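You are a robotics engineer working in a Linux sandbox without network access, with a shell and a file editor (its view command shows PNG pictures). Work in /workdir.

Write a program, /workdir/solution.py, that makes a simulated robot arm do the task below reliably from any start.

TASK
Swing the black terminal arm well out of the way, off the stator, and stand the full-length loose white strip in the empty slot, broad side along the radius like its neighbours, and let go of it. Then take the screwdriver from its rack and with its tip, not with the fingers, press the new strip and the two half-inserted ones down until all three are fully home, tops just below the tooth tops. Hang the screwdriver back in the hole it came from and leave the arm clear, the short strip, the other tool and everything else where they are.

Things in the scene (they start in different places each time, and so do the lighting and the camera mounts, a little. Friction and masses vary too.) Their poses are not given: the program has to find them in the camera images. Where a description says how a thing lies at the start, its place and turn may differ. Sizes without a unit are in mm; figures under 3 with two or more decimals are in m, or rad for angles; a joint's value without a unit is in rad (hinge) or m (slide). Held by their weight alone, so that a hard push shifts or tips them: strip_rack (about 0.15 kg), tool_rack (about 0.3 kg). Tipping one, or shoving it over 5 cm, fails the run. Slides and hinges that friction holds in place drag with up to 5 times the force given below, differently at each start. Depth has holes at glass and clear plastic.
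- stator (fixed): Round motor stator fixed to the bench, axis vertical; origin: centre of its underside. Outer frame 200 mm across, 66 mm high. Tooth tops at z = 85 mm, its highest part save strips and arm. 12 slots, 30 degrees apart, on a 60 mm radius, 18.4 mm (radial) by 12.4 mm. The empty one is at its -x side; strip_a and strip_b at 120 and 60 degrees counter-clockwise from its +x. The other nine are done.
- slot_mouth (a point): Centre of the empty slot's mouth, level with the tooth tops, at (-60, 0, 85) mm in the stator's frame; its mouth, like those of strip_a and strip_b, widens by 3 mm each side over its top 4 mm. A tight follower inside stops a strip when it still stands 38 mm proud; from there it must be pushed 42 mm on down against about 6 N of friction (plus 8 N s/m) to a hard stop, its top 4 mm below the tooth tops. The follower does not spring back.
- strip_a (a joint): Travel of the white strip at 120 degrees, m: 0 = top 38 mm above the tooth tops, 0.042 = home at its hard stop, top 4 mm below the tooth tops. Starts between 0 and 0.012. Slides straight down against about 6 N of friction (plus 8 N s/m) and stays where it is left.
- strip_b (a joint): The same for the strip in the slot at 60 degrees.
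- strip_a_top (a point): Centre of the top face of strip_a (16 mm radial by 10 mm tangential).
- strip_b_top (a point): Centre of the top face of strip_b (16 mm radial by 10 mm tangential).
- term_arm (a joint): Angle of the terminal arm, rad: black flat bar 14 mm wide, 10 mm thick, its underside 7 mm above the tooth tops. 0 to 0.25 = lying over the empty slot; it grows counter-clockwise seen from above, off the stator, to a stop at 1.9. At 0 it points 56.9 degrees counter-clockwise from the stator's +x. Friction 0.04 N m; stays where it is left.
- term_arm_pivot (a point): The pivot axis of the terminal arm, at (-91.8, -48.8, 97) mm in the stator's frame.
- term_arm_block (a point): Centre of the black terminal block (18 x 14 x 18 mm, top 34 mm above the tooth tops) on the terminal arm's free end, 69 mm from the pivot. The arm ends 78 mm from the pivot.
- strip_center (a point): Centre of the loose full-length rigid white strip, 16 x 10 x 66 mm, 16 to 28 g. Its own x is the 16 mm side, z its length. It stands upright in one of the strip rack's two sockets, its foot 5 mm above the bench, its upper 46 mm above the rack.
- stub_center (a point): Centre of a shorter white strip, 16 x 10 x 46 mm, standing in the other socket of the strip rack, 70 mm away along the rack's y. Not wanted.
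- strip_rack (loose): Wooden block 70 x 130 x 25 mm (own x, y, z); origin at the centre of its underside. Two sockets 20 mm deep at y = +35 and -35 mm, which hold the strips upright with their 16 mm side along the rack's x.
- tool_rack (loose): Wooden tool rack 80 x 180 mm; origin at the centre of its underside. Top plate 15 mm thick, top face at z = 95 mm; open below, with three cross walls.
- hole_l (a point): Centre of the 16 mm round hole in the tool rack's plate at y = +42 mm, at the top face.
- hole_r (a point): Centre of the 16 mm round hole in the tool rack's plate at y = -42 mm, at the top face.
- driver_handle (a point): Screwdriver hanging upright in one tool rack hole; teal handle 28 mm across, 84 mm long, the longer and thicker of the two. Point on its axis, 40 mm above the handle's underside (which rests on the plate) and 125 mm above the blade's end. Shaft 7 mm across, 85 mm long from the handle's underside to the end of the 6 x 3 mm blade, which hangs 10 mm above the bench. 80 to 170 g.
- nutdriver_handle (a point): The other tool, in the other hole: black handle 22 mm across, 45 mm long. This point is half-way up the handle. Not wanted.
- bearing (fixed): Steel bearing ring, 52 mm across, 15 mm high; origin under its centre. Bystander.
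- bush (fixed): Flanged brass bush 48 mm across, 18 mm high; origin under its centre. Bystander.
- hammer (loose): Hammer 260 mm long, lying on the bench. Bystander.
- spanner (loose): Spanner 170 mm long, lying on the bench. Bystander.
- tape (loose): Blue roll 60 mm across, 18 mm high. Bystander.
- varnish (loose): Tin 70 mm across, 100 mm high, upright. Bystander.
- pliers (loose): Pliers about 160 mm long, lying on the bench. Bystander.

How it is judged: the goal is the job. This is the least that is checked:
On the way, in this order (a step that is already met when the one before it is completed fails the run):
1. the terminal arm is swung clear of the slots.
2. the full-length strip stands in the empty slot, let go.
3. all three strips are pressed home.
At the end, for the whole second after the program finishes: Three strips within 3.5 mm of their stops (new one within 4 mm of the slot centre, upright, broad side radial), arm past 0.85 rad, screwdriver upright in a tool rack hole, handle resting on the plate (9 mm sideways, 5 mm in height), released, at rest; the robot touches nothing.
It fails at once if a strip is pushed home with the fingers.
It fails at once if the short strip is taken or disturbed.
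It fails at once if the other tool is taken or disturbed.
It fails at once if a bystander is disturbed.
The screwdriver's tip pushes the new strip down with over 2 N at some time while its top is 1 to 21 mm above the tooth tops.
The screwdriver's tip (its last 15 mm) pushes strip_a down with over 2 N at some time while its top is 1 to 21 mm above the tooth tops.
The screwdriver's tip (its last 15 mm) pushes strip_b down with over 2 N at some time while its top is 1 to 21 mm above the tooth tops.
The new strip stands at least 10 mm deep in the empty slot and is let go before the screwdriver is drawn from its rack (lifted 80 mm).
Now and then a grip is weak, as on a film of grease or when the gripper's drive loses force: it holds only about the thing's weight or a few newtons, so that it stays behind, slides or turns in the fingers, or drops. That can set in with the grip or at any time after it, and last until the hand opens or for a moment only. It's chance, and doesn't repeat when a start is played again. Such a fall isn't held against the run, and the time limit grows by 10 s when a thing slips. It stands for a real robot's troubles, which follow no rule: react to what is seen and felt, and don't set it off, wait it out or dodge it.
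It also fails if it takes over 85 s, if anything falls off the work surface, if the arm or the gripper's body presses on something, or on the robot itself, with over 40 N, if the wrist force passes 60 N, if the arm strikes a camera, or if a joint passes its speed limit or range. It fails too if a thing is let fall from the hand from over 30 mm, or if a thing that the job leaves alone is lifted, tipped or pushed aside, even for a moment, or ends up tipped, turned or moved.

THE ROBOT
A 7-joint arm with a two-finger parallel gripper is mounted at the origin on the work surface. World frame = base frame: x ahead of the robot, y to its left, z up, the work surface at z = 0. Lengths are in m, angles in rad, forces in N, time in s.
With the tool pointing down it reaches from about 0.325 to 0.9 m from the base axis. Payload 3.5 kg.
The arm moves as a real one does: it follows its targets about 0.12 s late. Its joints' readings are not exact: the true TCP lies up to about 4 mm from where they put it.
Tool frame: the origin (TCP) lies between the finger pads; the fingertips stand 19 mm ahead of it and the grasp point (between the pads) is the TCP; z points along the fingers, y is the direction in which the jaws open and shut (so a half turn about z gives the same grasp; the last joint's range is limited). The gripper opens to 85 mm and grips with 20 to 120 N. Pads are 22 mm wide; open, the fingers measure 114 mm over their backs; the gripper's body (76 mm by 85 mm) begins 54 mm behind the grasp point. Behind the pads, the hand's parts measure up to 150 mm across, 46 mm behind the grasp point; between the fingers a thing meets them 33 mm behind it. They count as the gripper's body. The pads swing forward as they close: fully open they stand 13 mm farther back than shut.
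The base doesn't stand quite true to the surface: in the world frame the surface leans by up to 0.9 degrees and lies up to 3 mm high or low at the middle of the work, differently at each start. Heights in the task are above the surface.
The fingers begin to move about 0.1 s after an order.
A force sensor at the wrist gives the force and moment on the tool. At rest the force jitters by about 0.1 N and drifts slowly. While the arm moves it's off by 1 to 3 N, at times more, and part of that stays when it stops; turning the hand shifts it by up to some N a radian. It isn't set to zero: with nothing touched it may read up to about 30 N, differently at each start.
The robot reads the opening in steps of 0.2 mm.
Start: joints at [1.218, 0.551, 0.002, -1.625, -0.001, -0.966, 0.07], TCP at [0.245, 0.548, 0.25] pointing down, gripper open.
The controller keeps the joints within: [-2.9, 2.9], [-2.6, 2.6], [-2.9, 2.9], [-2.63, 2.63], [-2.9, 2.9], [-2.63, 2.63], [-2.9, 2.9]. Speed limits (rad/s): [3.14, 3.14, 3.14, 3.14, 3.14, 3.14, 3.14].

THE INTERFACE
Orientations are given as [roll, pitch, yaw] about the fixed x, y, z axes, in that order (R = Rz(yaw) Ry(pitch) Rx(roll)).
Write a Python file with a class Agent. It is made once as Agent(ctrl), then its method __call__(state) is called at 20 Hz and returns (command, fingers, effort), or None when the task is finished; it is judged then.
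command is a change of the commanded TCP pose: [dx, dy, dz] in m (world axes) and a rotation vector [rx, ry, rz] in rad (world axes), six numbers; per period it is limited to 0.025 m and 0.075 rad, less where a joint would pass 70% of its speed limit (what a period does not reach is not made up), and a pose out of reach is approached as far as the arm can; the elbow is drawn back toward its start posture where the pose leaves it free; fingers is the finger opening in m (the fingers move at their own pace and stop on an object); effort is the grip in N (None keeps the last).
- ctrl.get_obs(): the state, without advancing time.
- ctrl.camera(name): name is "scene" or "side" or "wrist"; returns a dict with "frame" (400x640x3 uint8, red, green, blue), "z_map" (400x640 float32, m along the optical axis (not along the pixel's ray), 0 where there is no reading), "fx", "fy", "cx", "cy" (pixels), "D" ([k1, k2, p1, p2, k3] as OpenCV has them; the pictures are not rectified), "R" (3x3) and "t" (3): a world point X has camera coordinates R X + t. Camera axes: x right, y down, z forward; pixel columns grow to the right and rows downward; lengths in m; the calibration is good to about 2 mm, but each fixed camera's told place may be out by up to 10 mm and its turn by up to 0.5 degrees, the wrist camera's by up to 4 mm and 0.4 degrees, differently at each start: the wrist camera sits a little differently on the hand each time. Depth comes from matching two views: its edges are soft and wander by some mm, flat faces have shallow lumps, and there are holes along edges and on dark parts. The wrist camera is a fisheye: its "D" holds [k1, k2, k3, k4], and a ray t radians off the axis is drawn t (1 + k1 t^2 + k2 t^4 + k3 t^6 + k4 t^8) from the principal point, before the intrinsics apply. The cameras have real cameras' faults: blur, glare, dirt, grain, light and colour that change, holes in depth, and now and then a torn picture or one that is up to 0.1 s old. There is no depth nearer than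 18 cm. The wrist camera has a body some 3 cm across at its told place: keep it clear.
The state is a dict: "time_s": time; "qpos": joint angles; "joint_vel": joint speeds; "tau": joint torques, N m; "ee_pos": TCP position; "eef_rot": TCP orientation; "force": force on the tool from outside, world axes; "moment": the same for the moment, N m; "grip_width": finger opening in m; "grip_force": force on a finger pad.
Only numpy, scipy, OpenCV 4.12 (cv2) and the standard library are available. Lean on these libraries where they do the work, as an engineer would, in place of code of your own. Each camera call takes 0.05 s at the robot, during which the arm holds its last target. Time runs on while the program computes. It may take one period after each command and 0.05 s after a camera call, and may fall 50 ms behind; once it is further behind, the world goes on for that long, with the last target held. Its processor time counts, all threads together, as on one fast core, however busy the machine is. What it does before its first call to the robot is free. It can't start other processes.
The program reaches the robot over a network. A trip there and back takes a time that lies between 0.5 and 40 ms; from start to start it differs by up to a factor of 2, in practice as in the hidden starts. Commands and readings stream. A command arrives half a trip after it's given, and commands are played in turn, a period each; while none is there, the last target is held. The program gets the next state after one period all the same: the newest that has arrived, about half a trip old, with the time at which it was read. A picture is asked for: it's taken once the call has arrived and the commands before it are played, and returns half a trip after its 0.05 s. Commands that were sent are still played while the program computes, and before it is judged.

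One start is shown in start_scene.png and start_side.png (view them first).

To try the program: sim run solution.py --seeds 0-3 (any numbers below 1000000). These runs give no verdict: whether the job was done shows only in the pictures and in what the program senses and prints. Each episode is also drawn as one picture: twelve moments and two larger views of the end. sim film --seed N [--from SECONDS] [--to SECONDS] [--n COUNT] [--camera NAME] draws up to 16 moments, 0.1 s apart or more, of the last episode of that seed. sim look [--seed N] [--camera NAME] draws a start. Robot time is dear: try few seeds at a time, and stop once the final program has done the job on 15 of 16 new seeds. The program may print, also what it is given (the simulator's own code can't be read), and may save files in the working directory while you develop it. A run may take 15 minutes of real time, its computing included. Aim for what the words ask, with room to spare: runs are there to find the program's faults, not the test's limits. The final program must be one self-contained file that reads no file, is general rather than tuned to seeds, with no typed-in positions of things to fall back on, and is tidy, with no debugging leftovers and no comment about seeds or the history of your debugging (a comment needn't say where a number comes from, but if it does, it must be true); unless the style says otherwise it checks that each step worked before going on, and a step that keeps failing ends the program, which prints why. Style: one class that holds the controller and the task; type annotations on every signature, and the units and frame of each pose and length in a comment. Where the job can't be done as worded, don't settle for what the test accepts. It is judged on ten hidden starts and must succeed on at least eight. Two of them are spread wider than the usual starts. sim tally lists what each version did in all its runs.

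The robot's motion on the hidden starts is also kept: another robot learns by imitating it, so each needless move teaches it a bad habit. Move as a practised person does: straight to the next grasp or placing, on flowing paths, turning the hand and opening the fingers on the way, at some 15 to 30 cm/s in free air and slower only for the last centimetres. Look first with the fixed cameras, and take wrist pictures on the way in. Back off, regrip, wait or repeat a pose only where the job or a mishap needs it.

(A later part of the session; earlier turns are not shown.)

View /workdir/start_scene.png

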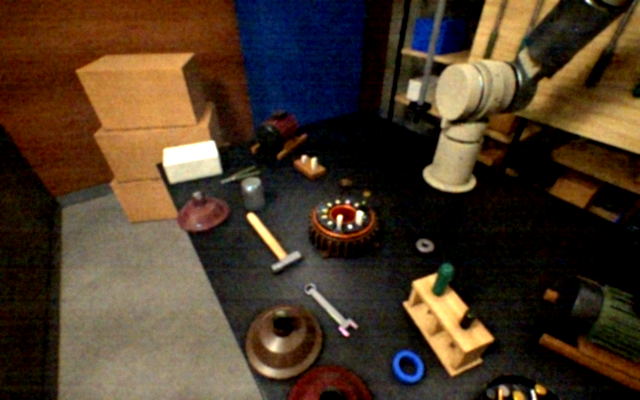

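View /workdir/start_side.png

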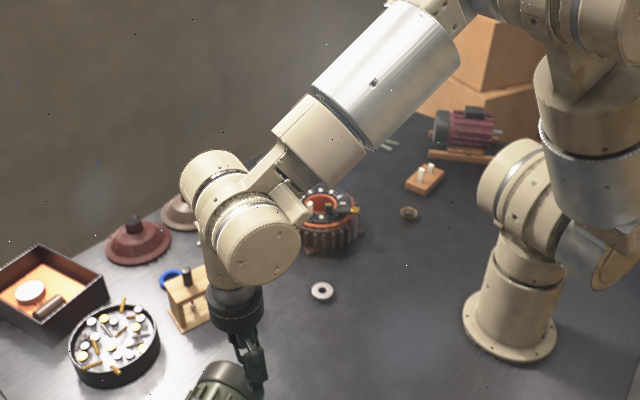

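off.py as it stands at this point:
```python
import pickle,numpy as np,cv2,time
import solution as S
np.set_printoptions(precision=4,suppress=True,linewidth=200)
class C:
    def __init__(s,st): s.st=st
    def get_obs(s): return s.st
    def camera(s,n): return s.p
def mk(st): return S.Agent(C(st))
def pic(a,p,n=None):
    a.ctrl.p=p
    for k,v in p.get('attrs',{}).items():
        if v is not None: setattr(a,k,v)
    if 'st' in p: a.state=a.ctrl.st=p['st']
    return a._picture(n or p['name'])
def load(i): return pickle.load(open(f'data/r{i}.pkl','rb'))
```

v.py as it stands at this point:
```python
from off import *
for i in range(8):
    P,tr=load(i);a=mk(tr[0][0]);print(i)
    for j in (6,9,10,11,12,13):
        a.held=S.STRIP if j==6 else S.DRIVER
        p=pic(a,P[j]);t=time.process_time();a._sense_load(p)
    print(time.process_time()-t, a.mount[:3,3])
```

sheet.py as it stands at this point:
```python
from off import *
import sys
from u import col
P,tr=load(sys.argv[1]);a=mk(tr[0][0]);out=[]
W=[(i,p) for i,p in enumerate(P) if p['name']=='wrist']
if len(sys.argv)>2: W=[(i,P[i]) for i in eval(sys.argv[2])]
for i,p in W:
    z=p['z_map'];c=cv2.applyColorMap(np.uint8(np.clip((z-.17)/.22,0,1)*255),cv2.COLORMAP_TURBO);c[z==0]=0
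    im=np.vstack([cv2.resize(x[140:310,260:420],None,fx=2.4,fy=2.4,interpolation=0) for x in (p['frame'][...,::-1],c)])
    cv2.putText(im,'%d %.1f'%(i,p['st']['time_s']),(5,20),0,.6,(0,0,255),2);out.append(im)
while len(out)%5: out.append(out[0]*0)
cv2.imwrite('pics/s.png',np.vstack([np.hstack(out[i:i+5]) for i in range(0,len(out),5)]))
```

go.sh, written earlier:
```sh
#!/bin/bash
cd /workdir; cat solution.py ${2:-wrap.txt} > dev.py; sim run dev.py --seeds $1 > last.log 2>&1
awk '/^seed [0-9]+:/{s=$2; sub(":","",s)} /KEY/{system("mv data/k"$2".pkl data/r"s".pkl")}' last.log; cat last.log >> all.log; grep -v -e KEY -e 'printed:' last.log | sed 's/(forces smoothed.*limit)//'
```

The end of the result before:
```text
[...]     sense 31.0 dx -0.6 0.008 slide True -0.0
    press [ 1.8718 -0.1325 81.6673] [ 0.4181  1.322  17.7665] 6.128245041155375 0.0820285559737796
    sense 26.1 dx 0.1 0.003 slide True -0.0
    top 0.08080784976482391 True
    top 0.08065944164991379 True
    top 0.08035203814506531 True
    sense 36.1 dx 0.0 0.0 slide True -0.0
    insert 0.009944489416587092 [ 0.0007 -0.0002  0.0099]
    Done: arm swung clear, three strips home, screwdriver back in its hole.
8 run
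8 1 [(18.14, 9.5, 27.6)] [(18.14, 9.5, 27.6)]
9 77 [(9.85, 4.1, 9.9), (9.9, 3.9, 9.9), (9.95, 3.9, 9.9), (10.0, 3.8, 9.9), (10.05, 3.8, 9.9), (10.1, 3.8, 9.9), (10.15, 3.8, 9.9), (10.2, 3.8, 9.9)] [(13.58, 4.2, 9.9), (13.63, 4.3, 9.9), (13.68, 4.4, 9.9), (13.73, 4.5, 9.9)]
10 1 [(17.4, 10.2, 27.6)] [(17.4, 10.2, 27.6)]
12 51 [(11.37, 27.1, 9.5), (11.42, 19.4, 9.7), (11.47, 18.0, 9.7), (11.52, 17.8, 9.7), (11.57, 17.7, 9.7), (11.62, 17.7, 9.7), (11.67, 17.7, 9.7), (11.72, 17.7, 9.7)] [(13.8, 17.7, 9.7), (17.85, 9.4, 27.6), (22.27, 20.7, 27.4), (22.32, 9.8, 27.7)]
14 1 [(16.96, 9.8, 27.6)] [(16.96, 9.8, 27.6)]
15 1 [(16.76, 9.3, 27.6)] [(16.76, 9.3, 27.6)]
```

```bash
cd /workdir; python3 trk.py 8; ls pics | grep _8.png; cp pics/$(ls -t pics | grep _8.png | head -1) pics/s.png
cat > v.py <<'E'
from off import *
for i in range(8,16):
    P,tr=load(i);a=mk(tr[0][0]);p=pic(a,P[8]);a._find_arm(p)
    h=a.holders['strip'];print(a._within(h,a._at(a._arm_frame(1.4),[.069,0,0])),a._within(h,a._arm_frame(1.4)[:3,3]))
P,tr=load(8);pic(a,P[13]);t=P[13]['st']['time_s'];sl=a._aligned(a._slot(S.NEW_SLOT),a.stator)
for st,T,o,l in tr:
    if t-.3<st['time_s']<t+1.8: a.state=st;print(round(st['time_s'],2),(a._within(sl,(a._hand()@l)[:3,3])*1000).round(1),(a._within(sl,(T@l)[:3,3])*1000).round(1),st['force'].round(1))
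E
python3 v.py
```

View /workdir/pics/d.png

View /workdir/pics/s.png

```text
(np.float64(0.00025914520007518175), np.float64(0.13499999999999995))
film_29_8.png
arm 489 1.280606855841227
[ 0.0271 -0.3811  0.0003] [ 0.0413 -0.4486  0.0008]
arm 496 1.3211566167366593
[-0.064   0.3672 -0.0016] [-0.0409  0.3022 -0.0017]
arm 487 1.2632999757236814
[-0.0505 -0.308   0.0005] [ 0.0137 -0.3332  0.0007]
arm 505 1.2746795898317815
[ 0.0928 -0.3855  0.0014] [ 0.155  -0.4152  0.0017]
arm 488 1.2869240733684029
[ 0.0574  0.2647 -0.0016] [ 0.0704  0.1969 -0.0016]
arm 498 1.2881944606773255
[-0.1399  0.24   -0.0013] [-0.1067  0.1795 -0.0014]
arm 495 1.314360800264894
[ 0.0656  0.1963 -0.0009] [ 0.1153  0.1484 -0.0009]
arm 492 1.233440235235733
[ 0.0065 -0.248  -0.0006] [ 0.0681 -0.2789 -0.0005]
24.98 [ 19.9  36.  147.5] [  2.9   5.6 145.9] [1.2 3.4 3.7]
25.02 [ 14.3  26.  148.5] [  0.8   1.5 143.8] [0.1 2.7 3. ]
25.07 [  9.5  16.4 148.6] [  0.    0.  140.8] [-0.4  2.3  2.2]
25.12 [  5.6   8.7 148.1] [  0.    0.  136.5] [-1.3  1.3  2.3]
25.18 [  2.9   3.4 147. ] [ -0.    0.  133.5] [-1.6  1.7  2.7]
25.23 [  1.8   0.6 144.8] [ -0.2  -0.1 131. ] [-1.4  1.7  3.3]
25.35 [  0.4   0.5 135.4] [ -0.2  -0.1 128.5] [-0.   2.1  1.7]
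25.4 [  0.1   0.2 133.2] [ -0.2  -0.  126. ] [-0.6  2.2  1.8]
25.45 [  1.1   0.2 132. ] [ -0.3  -0.  123.5] [-0.2  2.2  2.5]
25.5 [  1.5   0.3 130.2] [ -0.4   0.1 121. ] [0.  3.  2.4]
25.55 [  1.3   0.  127.8] [ -0.5   0.1 118.5] [-0.4  1.9  2.4]
25.6 [  1.   -0.2 125.2] [ -0.6   0.2 116. ] [-0.4  2.3  2.2]
25.65 [  0.8  -0.2 122.7] [ -0.7   0.2 113.5] [-1.   2.1  7.8]
25.7 [  1.6   0.1 120.9] [ -0.8   0.3 111. ] [-0.1  2.4  9.1]
25.75 [  1.6   0.3 118.7] [ -1.    0.3 108.5] [-0.7  2.2  8.9]
25.8 [  1.3   0.4 116. ] [ -1.1   0.3 106. ] [-0.3  2.3  8.7]
25.85 [  0.9   0.5 113.4] [ -1.1   0.3 103.5] [-0.6  2.2  8.6]
25.9 [  0.7   0.5 110.7] [ -1.2   0.3 101. ] [-0.3  2.4  8.6]
25.95 [  0.4   0.5 108.1] [-1.2  0.3 98.5] [-0.3  2.1  8.8]
26.0 [  0.3   0.4 105.5] [-1.2  0.3 96. ] [-0.2  2.2  8.8]
26.05 [  0.1   0.4 103. ] [-1.1  0.3 93.5] [-0.1  2.2  8.6]
26.1 [  0.1   0.4 100.5] [-1.1  0.3 91. ] [-0.3  2.4  8.6]
26.15 [ 0.   0.4 97.9] [-1.   0.3 88.5] [-0.4  2.3  8.5]
26.2 [-0.   0.5 95.4] [-1.   0.3 86.3] [-0.2  2.2  8.5]
26.25 [-0.   0.4 92.9] [-0.9  0.3 84.6] [-0.5  1.9  7.9]
26.3 [-0.   0.4 90.3] [-0.9  0.3 83.3] [-0.   1.8  8.3]
26.35 [-0.1  0.4 87.9] [-0.8  0.3 82.6] [0.3 2.4 8.4]
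26.4 [-0.1  0.3 85.8] [-0.7  0.4 81.8] [0.3 2.1 8.2]
26.45 [-0.2  0.2 84.2] [-0.6  0.4 81.1] [0.1 2.2 8.2]
26.5 [-0.1  0.3 83.2] [-0.5  0.5 80.3] [0.2 2.5 8.1]
26.55 [ 0.   0.3 82.5] [-0.5  0.5 79.6] [-0.3  2.2  8.1]
26.6 [ 0.6  0.5 82.2] [-0.5  0.5 78.8] [-0.1  2.2 11.7]
26.65 [ 1.3  0.7 82. ] [-0.6  0.5 78.1] [-0.4  2.4 15.3]
26.7 [ 2.   0.9 81.8] [-0.8  0.4 77.3] [-0.5  2.4 18.6]
26.75 [ 2.6  1.  81.7] [-0.8  0.4 81.7] [-0.7  2.2 22. ]
26.8 [ 2.9  1.  81.4] [-0.8  0.4 82.6] [-1.5  2.8 26.1]
26.85 [ 3.   0.9 81.3] [-0.8  0.4 85.5] [-1.4  2.7 26.2]
26.9 [ 2.4  0.9 81.5] [-0.8  0.4 90.4] [-0.1  2.7 18. ]
26.95 [ 0.7  0.4 82. ] [-0.8  0.4 97.2] [-0.3  2.1  9.2]
27.0 [-1.4 -0.3 82.8] [ -0.8   0.4 105.9] [-0.9  2.9  1.8]
```

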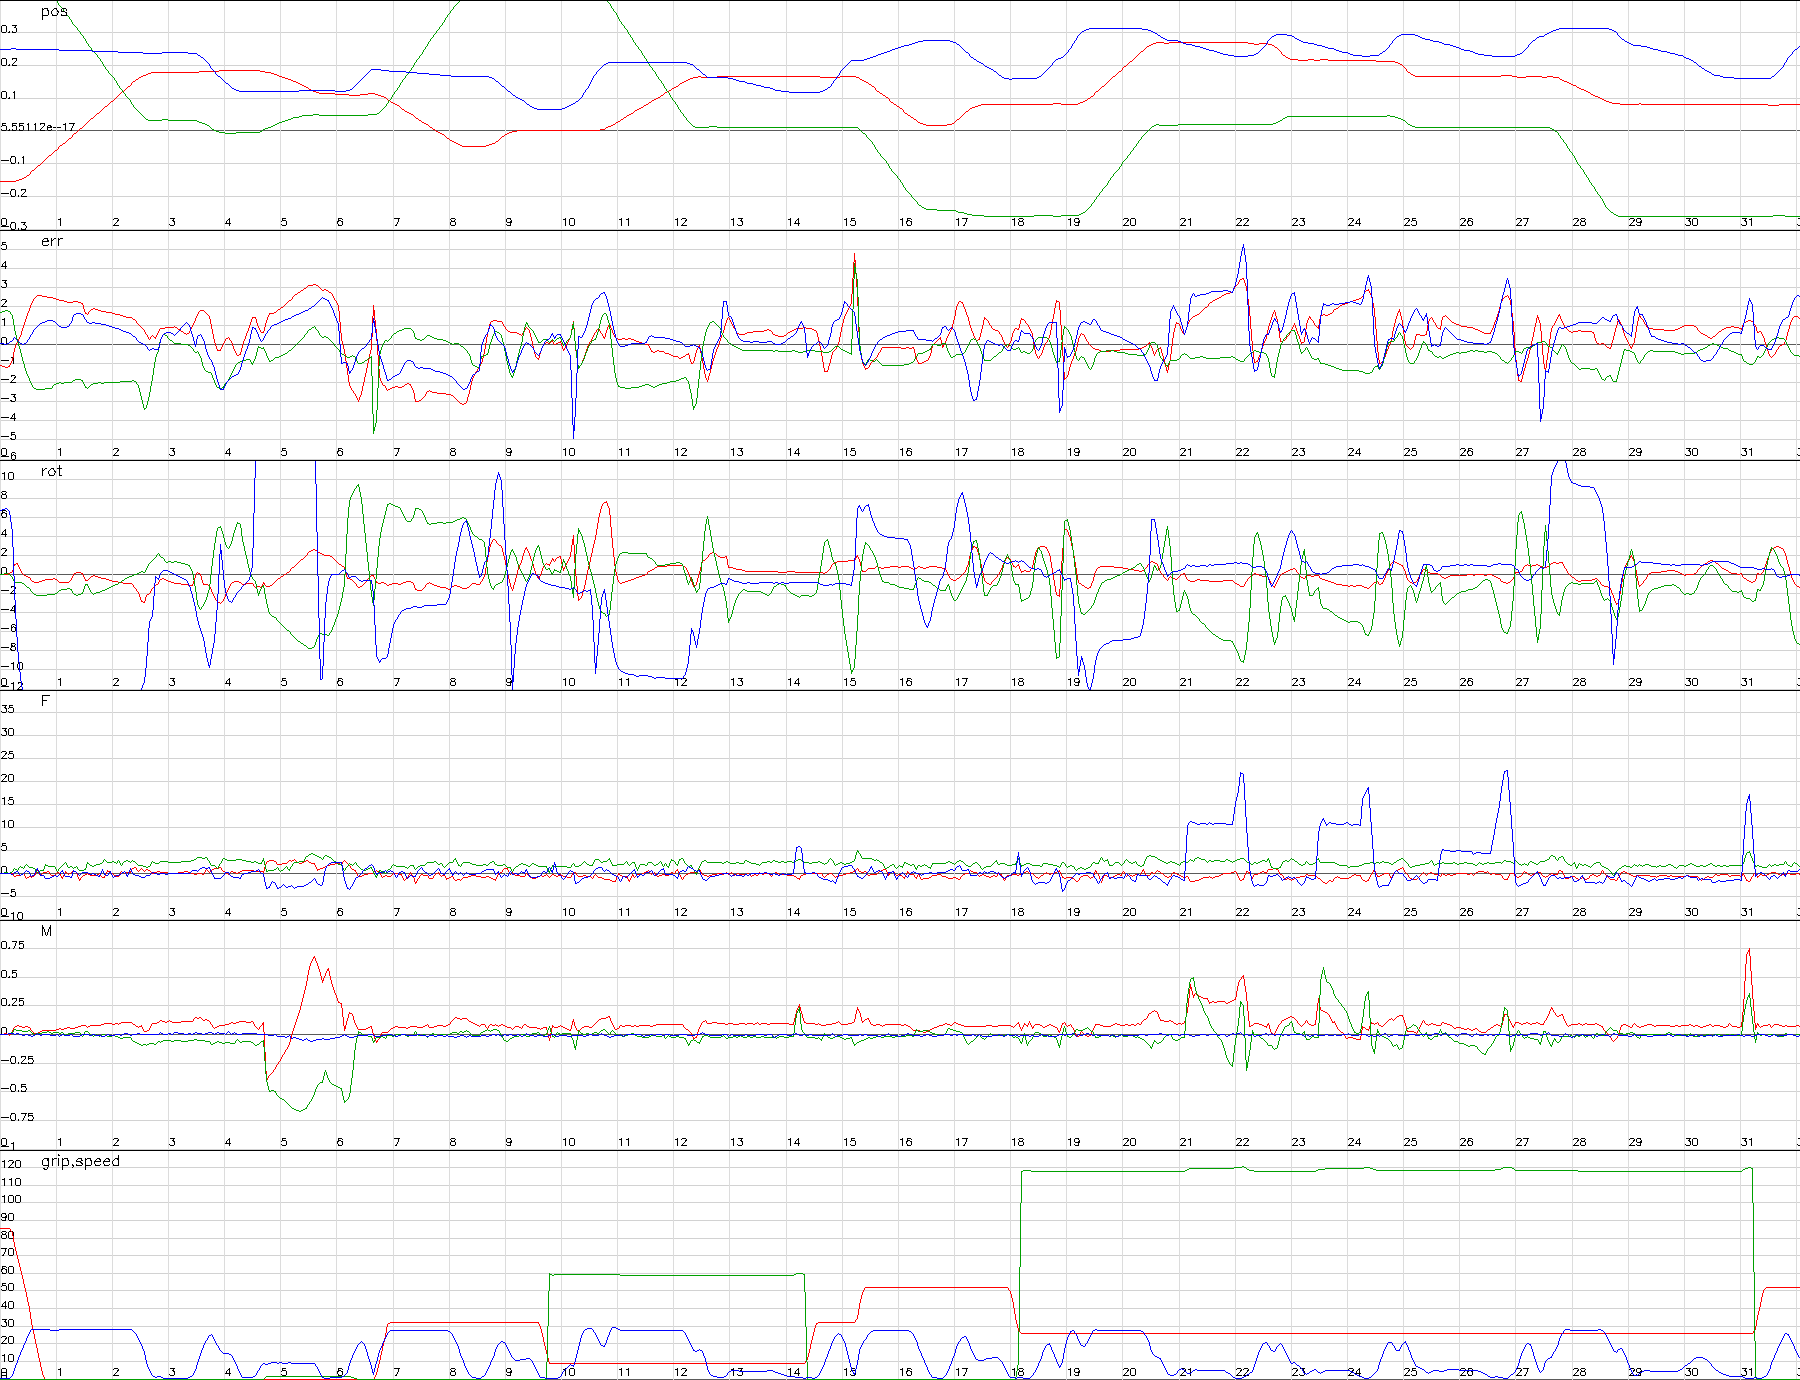

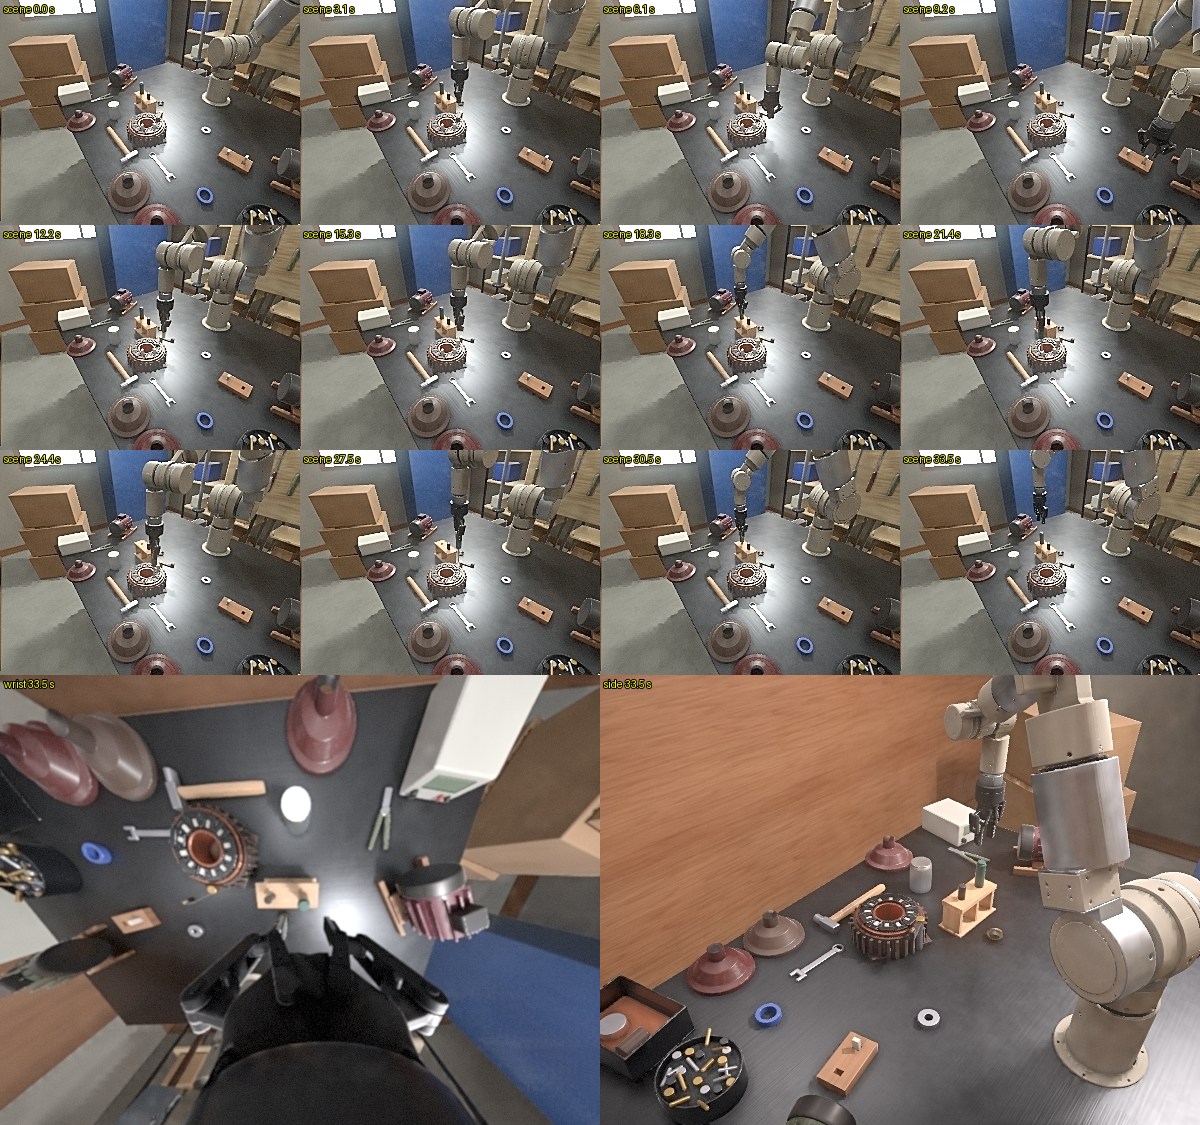

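```bash
cd /workdir; python3 sheet.py 8 "[1,2,3,4,8]"
cat > fault.sh <<'E'
#!/bin/bash
# fault.sh seeds part delay ticks opening
cd /workdir
python3 - <<P
s=open('wrap.txt').read().replace("#FAULT","""if s.held is $2 and not hasattr(s,'t0'): s.t0=st['time_s']; s.n=0
        if r is not None and hasattr(s,'t0') and st['time_s']>s.t0+$3 and s.n<$4:
            s.n+=1
            if r[1]>$5: s.n=999
            else: r=(r[0],$5,r[2])""")
open('wrapf.txt','w').write(s)
P
./go.sh $1 wrapf.txt | grep -v -e refine -e 'stator 0' -e '  rack' -e '  arm' | cut -c1-170
E
chmod +x fault.sh; ./fault.sh 8,9 STRIP 1.3 4 0.02;  ./fault.sh 10,11 DRIVER 1.9 5 0.036
```

View /workdir/pics/s.png

```text
seed 8: ran (45.09 s, 0.22 s of it while the program computed)
  peaks : {'wrist_N': 16.8, 'joint_speed': 0.34}
    inspect 9045 143 [0.0007 0.0346 0.    ] [-0.0111 -0.0032  0.    ]
    sense 0.0 dx 0.0 0.0 slide True -1.0
    11.6 s, set strip: the strip is not in the fingers
    tops dict_values([0.11702645570039749, 0.11313832551240921, nan])
    lying 71 [ 0.5787 -0.1244  0.0368] [-0.7907  0.6121  0.    ] -0.08171081175981766 0.10175072240552976 -0.08995019316806402 0.10380238503681241 0.023532272629910936
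    lying 231 [0.492  0.1807 0.014 ] [-0.4472  0.8945  0.    ] -0.031574785814020796 0.03148019204488865 -0.0329647979559021 0.03233079948787264 0.00440004288566387
    insert 0.08084363723085371 [0.0027 0.0002 0.0806]
    insert 0.082668244163874 [0.0027 0.0001 0.0825]
    insert 0.08089186785577365 [0.0005 0.0002 0.0806]
    insert 0.08228676601007279 [0.0021 0.0004 0.082 ]
    insert 0.08251801518597246 [ 0.0025 -0.001   0.0823]
    insert 0.08231659518166717 [0.0023 0.0006 0.0822]
    insert 0.08227183777828218 [0.0014 0.0008 0.0821]
    insert 0.08239936076770235 [ 0.0035 -0.0004  0.0822]
    insert 0.08216339301460426 [0.0012 0.0006 0.0819]
    29.6 s, set strip: the strip does not go in
    insert 0.08033617952187919 [0.0016 0.0004 0.0801]
    insert 0.08213502324160803 [ 0.0033 -0.      0.0819]
    insert 0.08031176278341982 [0.001  0.0006 0.0801]
    insert 0.08198626902217991 [0.0028 0.0011 0.0817]
    insert 0.08214004637588104 [0.0021 0.0001 0.0819]
    insert 0.0822072105326016 [0.0021 0.0015 0.082 ]
    insert 0.08220890115950712 [0.0011 0.0016 0.082 ]
    insert 0.082279763097089 [0.0031 0.0001 0.082 ]
    insert 0.0822248500498307 [0.0011 0.0012 0.082 ]
    36.6 s, set strip: the strip does not go in
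    insert 0.08041362888845201 [0.0014 0.0005 0.0802]
    insert 0.0821209916224133 [0.0033 0.0004 0.0819]
    insert 0.08031008367094349 [0.001  0.0007 0.08  ]
    insert 0.08198735897243288 [0.0029 0.0015 0.0818]
    insert 0.0822198332503225 [0.0018 0.0006 0.0819]
    insert 0.08217053300873552 [0.0019 0.0016 0.082 ]
    insert 0.08220587604165584 [0.0013 0.0021 0.082 ]
    insert 0.08225172751939266 [0.0031 0.0004 0.082 ]
    insert 0.08229591556215562 [0.0009 0.0018 0.0821]
    43.6 s, set strip: the strip does not go in
    Stopped: 'set strip' failed 4 times.
seed 9: ran (44.34 s, 0.24 s of it while the program computed)
  peaks : {'wrist_N': 22.59, 'joint_speed': 0.54}
    inspect 9075 153 [ 0.0014 -0.0353  0.    ] [-0.0002 -0.0098  0.    ]
    sense 0.0 dx 0.0 0.0 slide True -0.5
    11.3 s, set strip: the strip is not in the fingers
    tops dict_values([0.11356703191995621, 0.1111435517668724, 0.05810171365737915])
    lying 49 [0.7111 0.0719 0.0257] [-0.405   0.9143  0.    ] -0.06323564044666222 0.06485847079092018 -0.06618187851101742 0.0696508704299753 0.014239566114743986
    lying 56 [0.4734 0.1099 0.0197] [-0.0918  0.9958  0.    ] -0.06631794927693606 0.06450597278504352 -0.07252220775848263 0.06460177373769875 0.005038547798024315
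    lying 175 [ 0.4875 -0.0685  0.0183] [-0.9505  0.3106  0.    ] -0.03159772456254738 0.032403873359301734 -0.03269374486522001 0.03408471690559913 0.0034590141369707865
    insert 0.08195412490953881 [-0.002  -0.0005  0.0819]
    insert 0.08100597998928102 [-0.0008 -0.0015  0.0808]
    insert 0.08251406862448196 [-0.0046 -0.0008  0.0824]
    insert 0.0817845124950944 [-0.001  -0.0012  0.0817]
    insert 0.08245094473982835 [-0.0019 -0.0021  0.0822]
    insert 0.08111730806538694 [-0.0021 -0.0005  0.0807]
    insert 0.08247675910334454 [-0.0036 -0.0015  0.0823]
    insert 0.08238104077711285 [-0.001 -0.001  0.082]
    insert 0.08256333568034994 [-0.0038  0.0003  0.0824]
    28.0 s, set strip: the strip does not go in
    insert 0.08199857914370018 [-0.003  -0.0001  0.082 ]
    insert 0.08107381609200047 [-0.0009 -0.0008  0.0808]
    insert 0.08254496081359118 [-0.0043 -0.0005  0.0824]
    insert 0.0823848836604845 [-0.0012 -0.0006  0.0822]
    insert 0.08244552091231294 [-0.0019 -0.0017  0.0821]
    insert 0.08248012916996168 [-0.0019  0.0003  0.0821]
    insert 0.08247426083162765 [-0.004  -0.0006  0.0823]
    insert 0.08097294974659189 [-0.0009 -0.0002  0.0806]
    insert 0.08264694840940927 [-0.0034  0.0005  0.0824]
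    35.4 s, set strip: the strip does not go in
    insert 0.08202151511919722 [-0.0028 -0.0003  0.082 ]
    insert 0.08110064198566672 [-0.0008 -0.0002  0.0808]
    insert 0.08255658029580022 [-0.0043 -0.0003  0.0824]
    insert 0.08240616819944573 [-0.0011 -0.0001  0.0822]
    insert 0.08249713492676486 [-0.0018 -0.0015  0.0822]
    insert 0.08233533319028002 [-0.0027  0.0003  0.082 ]
    insert 0.0824438962151197 [-0.0039 -0.0005  0.0823]
    insert 0.08107730083816027 [-0.0003 -0.0002  0.0806]
    insert 0.0826314701007731 [-0.0034  0.0009  0.0824]
    42.8 s, set strip: the strip does not go in
    Stopped: 'set strip' failed 4 times.
seed 8 drawn, picture: /workdir/pics/film_31_8.png
seed 9 drawn, picture: /workdir/pics/film_31_9.png
2 run
seed 10: ran (23.07 s, 0.28 s of it while the program computed)
  peaks : {'wrist_N': 5.71, 'joint_speed': 0.47}
    inspect 9115 152 [ 0.     -0.0353  0.    ] [ 0.0039 -0.0064  0.    ]
    sense 1.8 dx -0.1 0.003 slide True -1.0
    sense 22.1 dx -0.4 -0.003 slide True -1.0
    insert 0.05746918609680616 [ 0.0005 -0.0001  0.057 ]
    tops dict_values([0.11164294928312302, 0.11331707239151001, 0.12134186178445816])
    inspect 11825 497 [0.0006 0.0429 0.    ] [-0.0052 -0.0134  0.    ]
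    sense 29.7 dx 0.9 -0.01 slide True -0.0
    sense 9.7 dx -6.5 0.045 slide True 40.0
    20.0 s, press strips: the screwdriver is not in the fingers
    lying 669 [0.6812 0.1133 0.0463] [0.511  0.8596 0.    ] -0.0532485525763901 0.059018421339870605 -0.08938077443488006 0.07094011728001054 0.007337966742316019
    lying 143 [ 0.6027 -0.1575  0.0273] [-0.9995  0.031   0.    ] -0.10099964078315704 0.10398393140904999 -0.10332493347044663 0.12423949412000457 0.01504583000222925
    lying 202 [ 0.5431 -0.0591  0.0794] [-0.8044 -0.5941  0.    ] -0.030033856887822986 0.07294213231399826 -0.05071236932825412 0.0781519355526254 0.02307102845107128
    20.9 s, press strips: the fallen screwdriver was not found
    lying 675 [0.6812 0.1131 0.046 ] [0.5154 0.857  0.    ] -0.0509051148191376 0.056526062190835946 -0.08828725306262006 0.07099289002684306 0.0072677409828160984
    lying 190 [ 0.5428 -0.0579  0.0788] [-0.8596 -0.511   0.    ] -0.026740881608396824 0.0760985636830209 -0.026903708263451367 0.07996507396513075 0.023592387696553068
    lying 93 [ 0.5573 -0.1552  0.0289] [-0.9603  0.279   0.    ] -0.05803253282571141 0.08111677434061429 -0.06481543171794986 0.09489049127431926 0.014029755433537862
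    lying 48 [ 0.6733 -0.157   0.0272] [-0.8303 -0.5573  0.    ] -0.03503502273086726 0.028285553336575966 -0.03616002704163837 0.04272312402948028 0.008686417599318628
    21.3 s, press strips: the fallen screwdriver was not found
    lying 683 [0.6813 0.1135 0.0456] [0.5127 0.8586 0.    ] -0.05099834228084008 0.059385341206040984 -0.08736676503177686 0.07061639261492447 0.0074571556370392166
    lying 145 [ 0.5966 -0.1576  0.0255] [-0.9958  0.0917  0.    ] -0.10360704437848689 0.1220627581283471 -0.11129408721089208 0.12511108489745149 0.01578604384865126
    lying 198 [ 0.5411 -0.0571  0.0763] [-0.7645 -0.6446  0.    ] -0.026391887380093307 0.06987662144795058 -0.048742723207792465 0.08059695902691345 0.02636442323107975
    lying 43 [ 0.7319 -0.3435  0.0347] [-0.9992 -0.0407  0.    ] -0.05184689063570505 0.04079688344241498 -0.052391990622722255 0.04185795013047501 0.0263133858978893
    21.6 s, press strips: the fallen screwdriver was not found
    Stopped: 'press strips' failed 4 times.
seed 11: ran (23.42 s, 0.29 s of it while the program computed)
  peaks : {'wrist_N': 10.65, 'joint_speed': 0.37}
    inspect 9052 144 [ 0.0009 -0.0346  0.    ] [0.0032 0.0014 0.    ]
    sense 0.0 dx 0.0 0.0 slide True -2.0
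    sense 16.6 dx -0.7 0.012 slide True -2.5
    insert 0.057107378114847375 [ 0.0001 -0.0001  0.0568]
    tops dict_values([0.11351427435874939, 0.12163134664297104, 0.12239329516887665])
    inspect 11857 475 [0.0001 0.0425 0.    ] [-0.0009 -0.0051  0.    ]
    sense 29.5 dx 0.6 -0.008 slide True 1.5
    sense 5.5 dx 25.6 -0.175 slide True 40.0
    20.4 s, press strips: the screwdriver is not in the fingers
    lying 170 [ 0.6288 -0.1591  0.0303] [-0.986 -0.167  0.   ] -0.14089860523937714 0.1415013912308874 -0.15238305715119596 0.14898510701080997 0.029244865738162793
    lying 605 [0.8394 0.1049 0.0221] [-0.9696  0.2447  0.    ] -0.06181262536267946 0.02202863936961365 -0.07575155868216303 0.10471898021850791 0.0064376880326660795
    21.2 s, press strips: the fallen screwdriver lies where the fingers cannot get at it
    lying 610 [0.8404 0.1046 0.022 ] [-0.9727  0.2322  0.    ] -0.06660281050319934 0.02071334264900791 -0.07559237678735077 0.10488025558503283 0.0065859260010139335
    21.6 s, press strips: the fallen screwdriver lies where the fingers cannot get at it
    lying 612 [0.8393 0.1047 0.0219] [-0.9718  0.2359  0.    ] -0.06394726841931409 0.01968588731851194 -0.07437722603891067 0.10548679744646026 0.006343248647438652
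    22.0 s, press strips: the fallen screwdriver lies where the fingers cannot get at it
    Stopped: 'press strips' failed 4 times.
seed 10 drawn, picture: /workdir/pics/film_33_10.png
seed 11 drawn, picture: /workdir/pics/film_33_11.png
2 run
```

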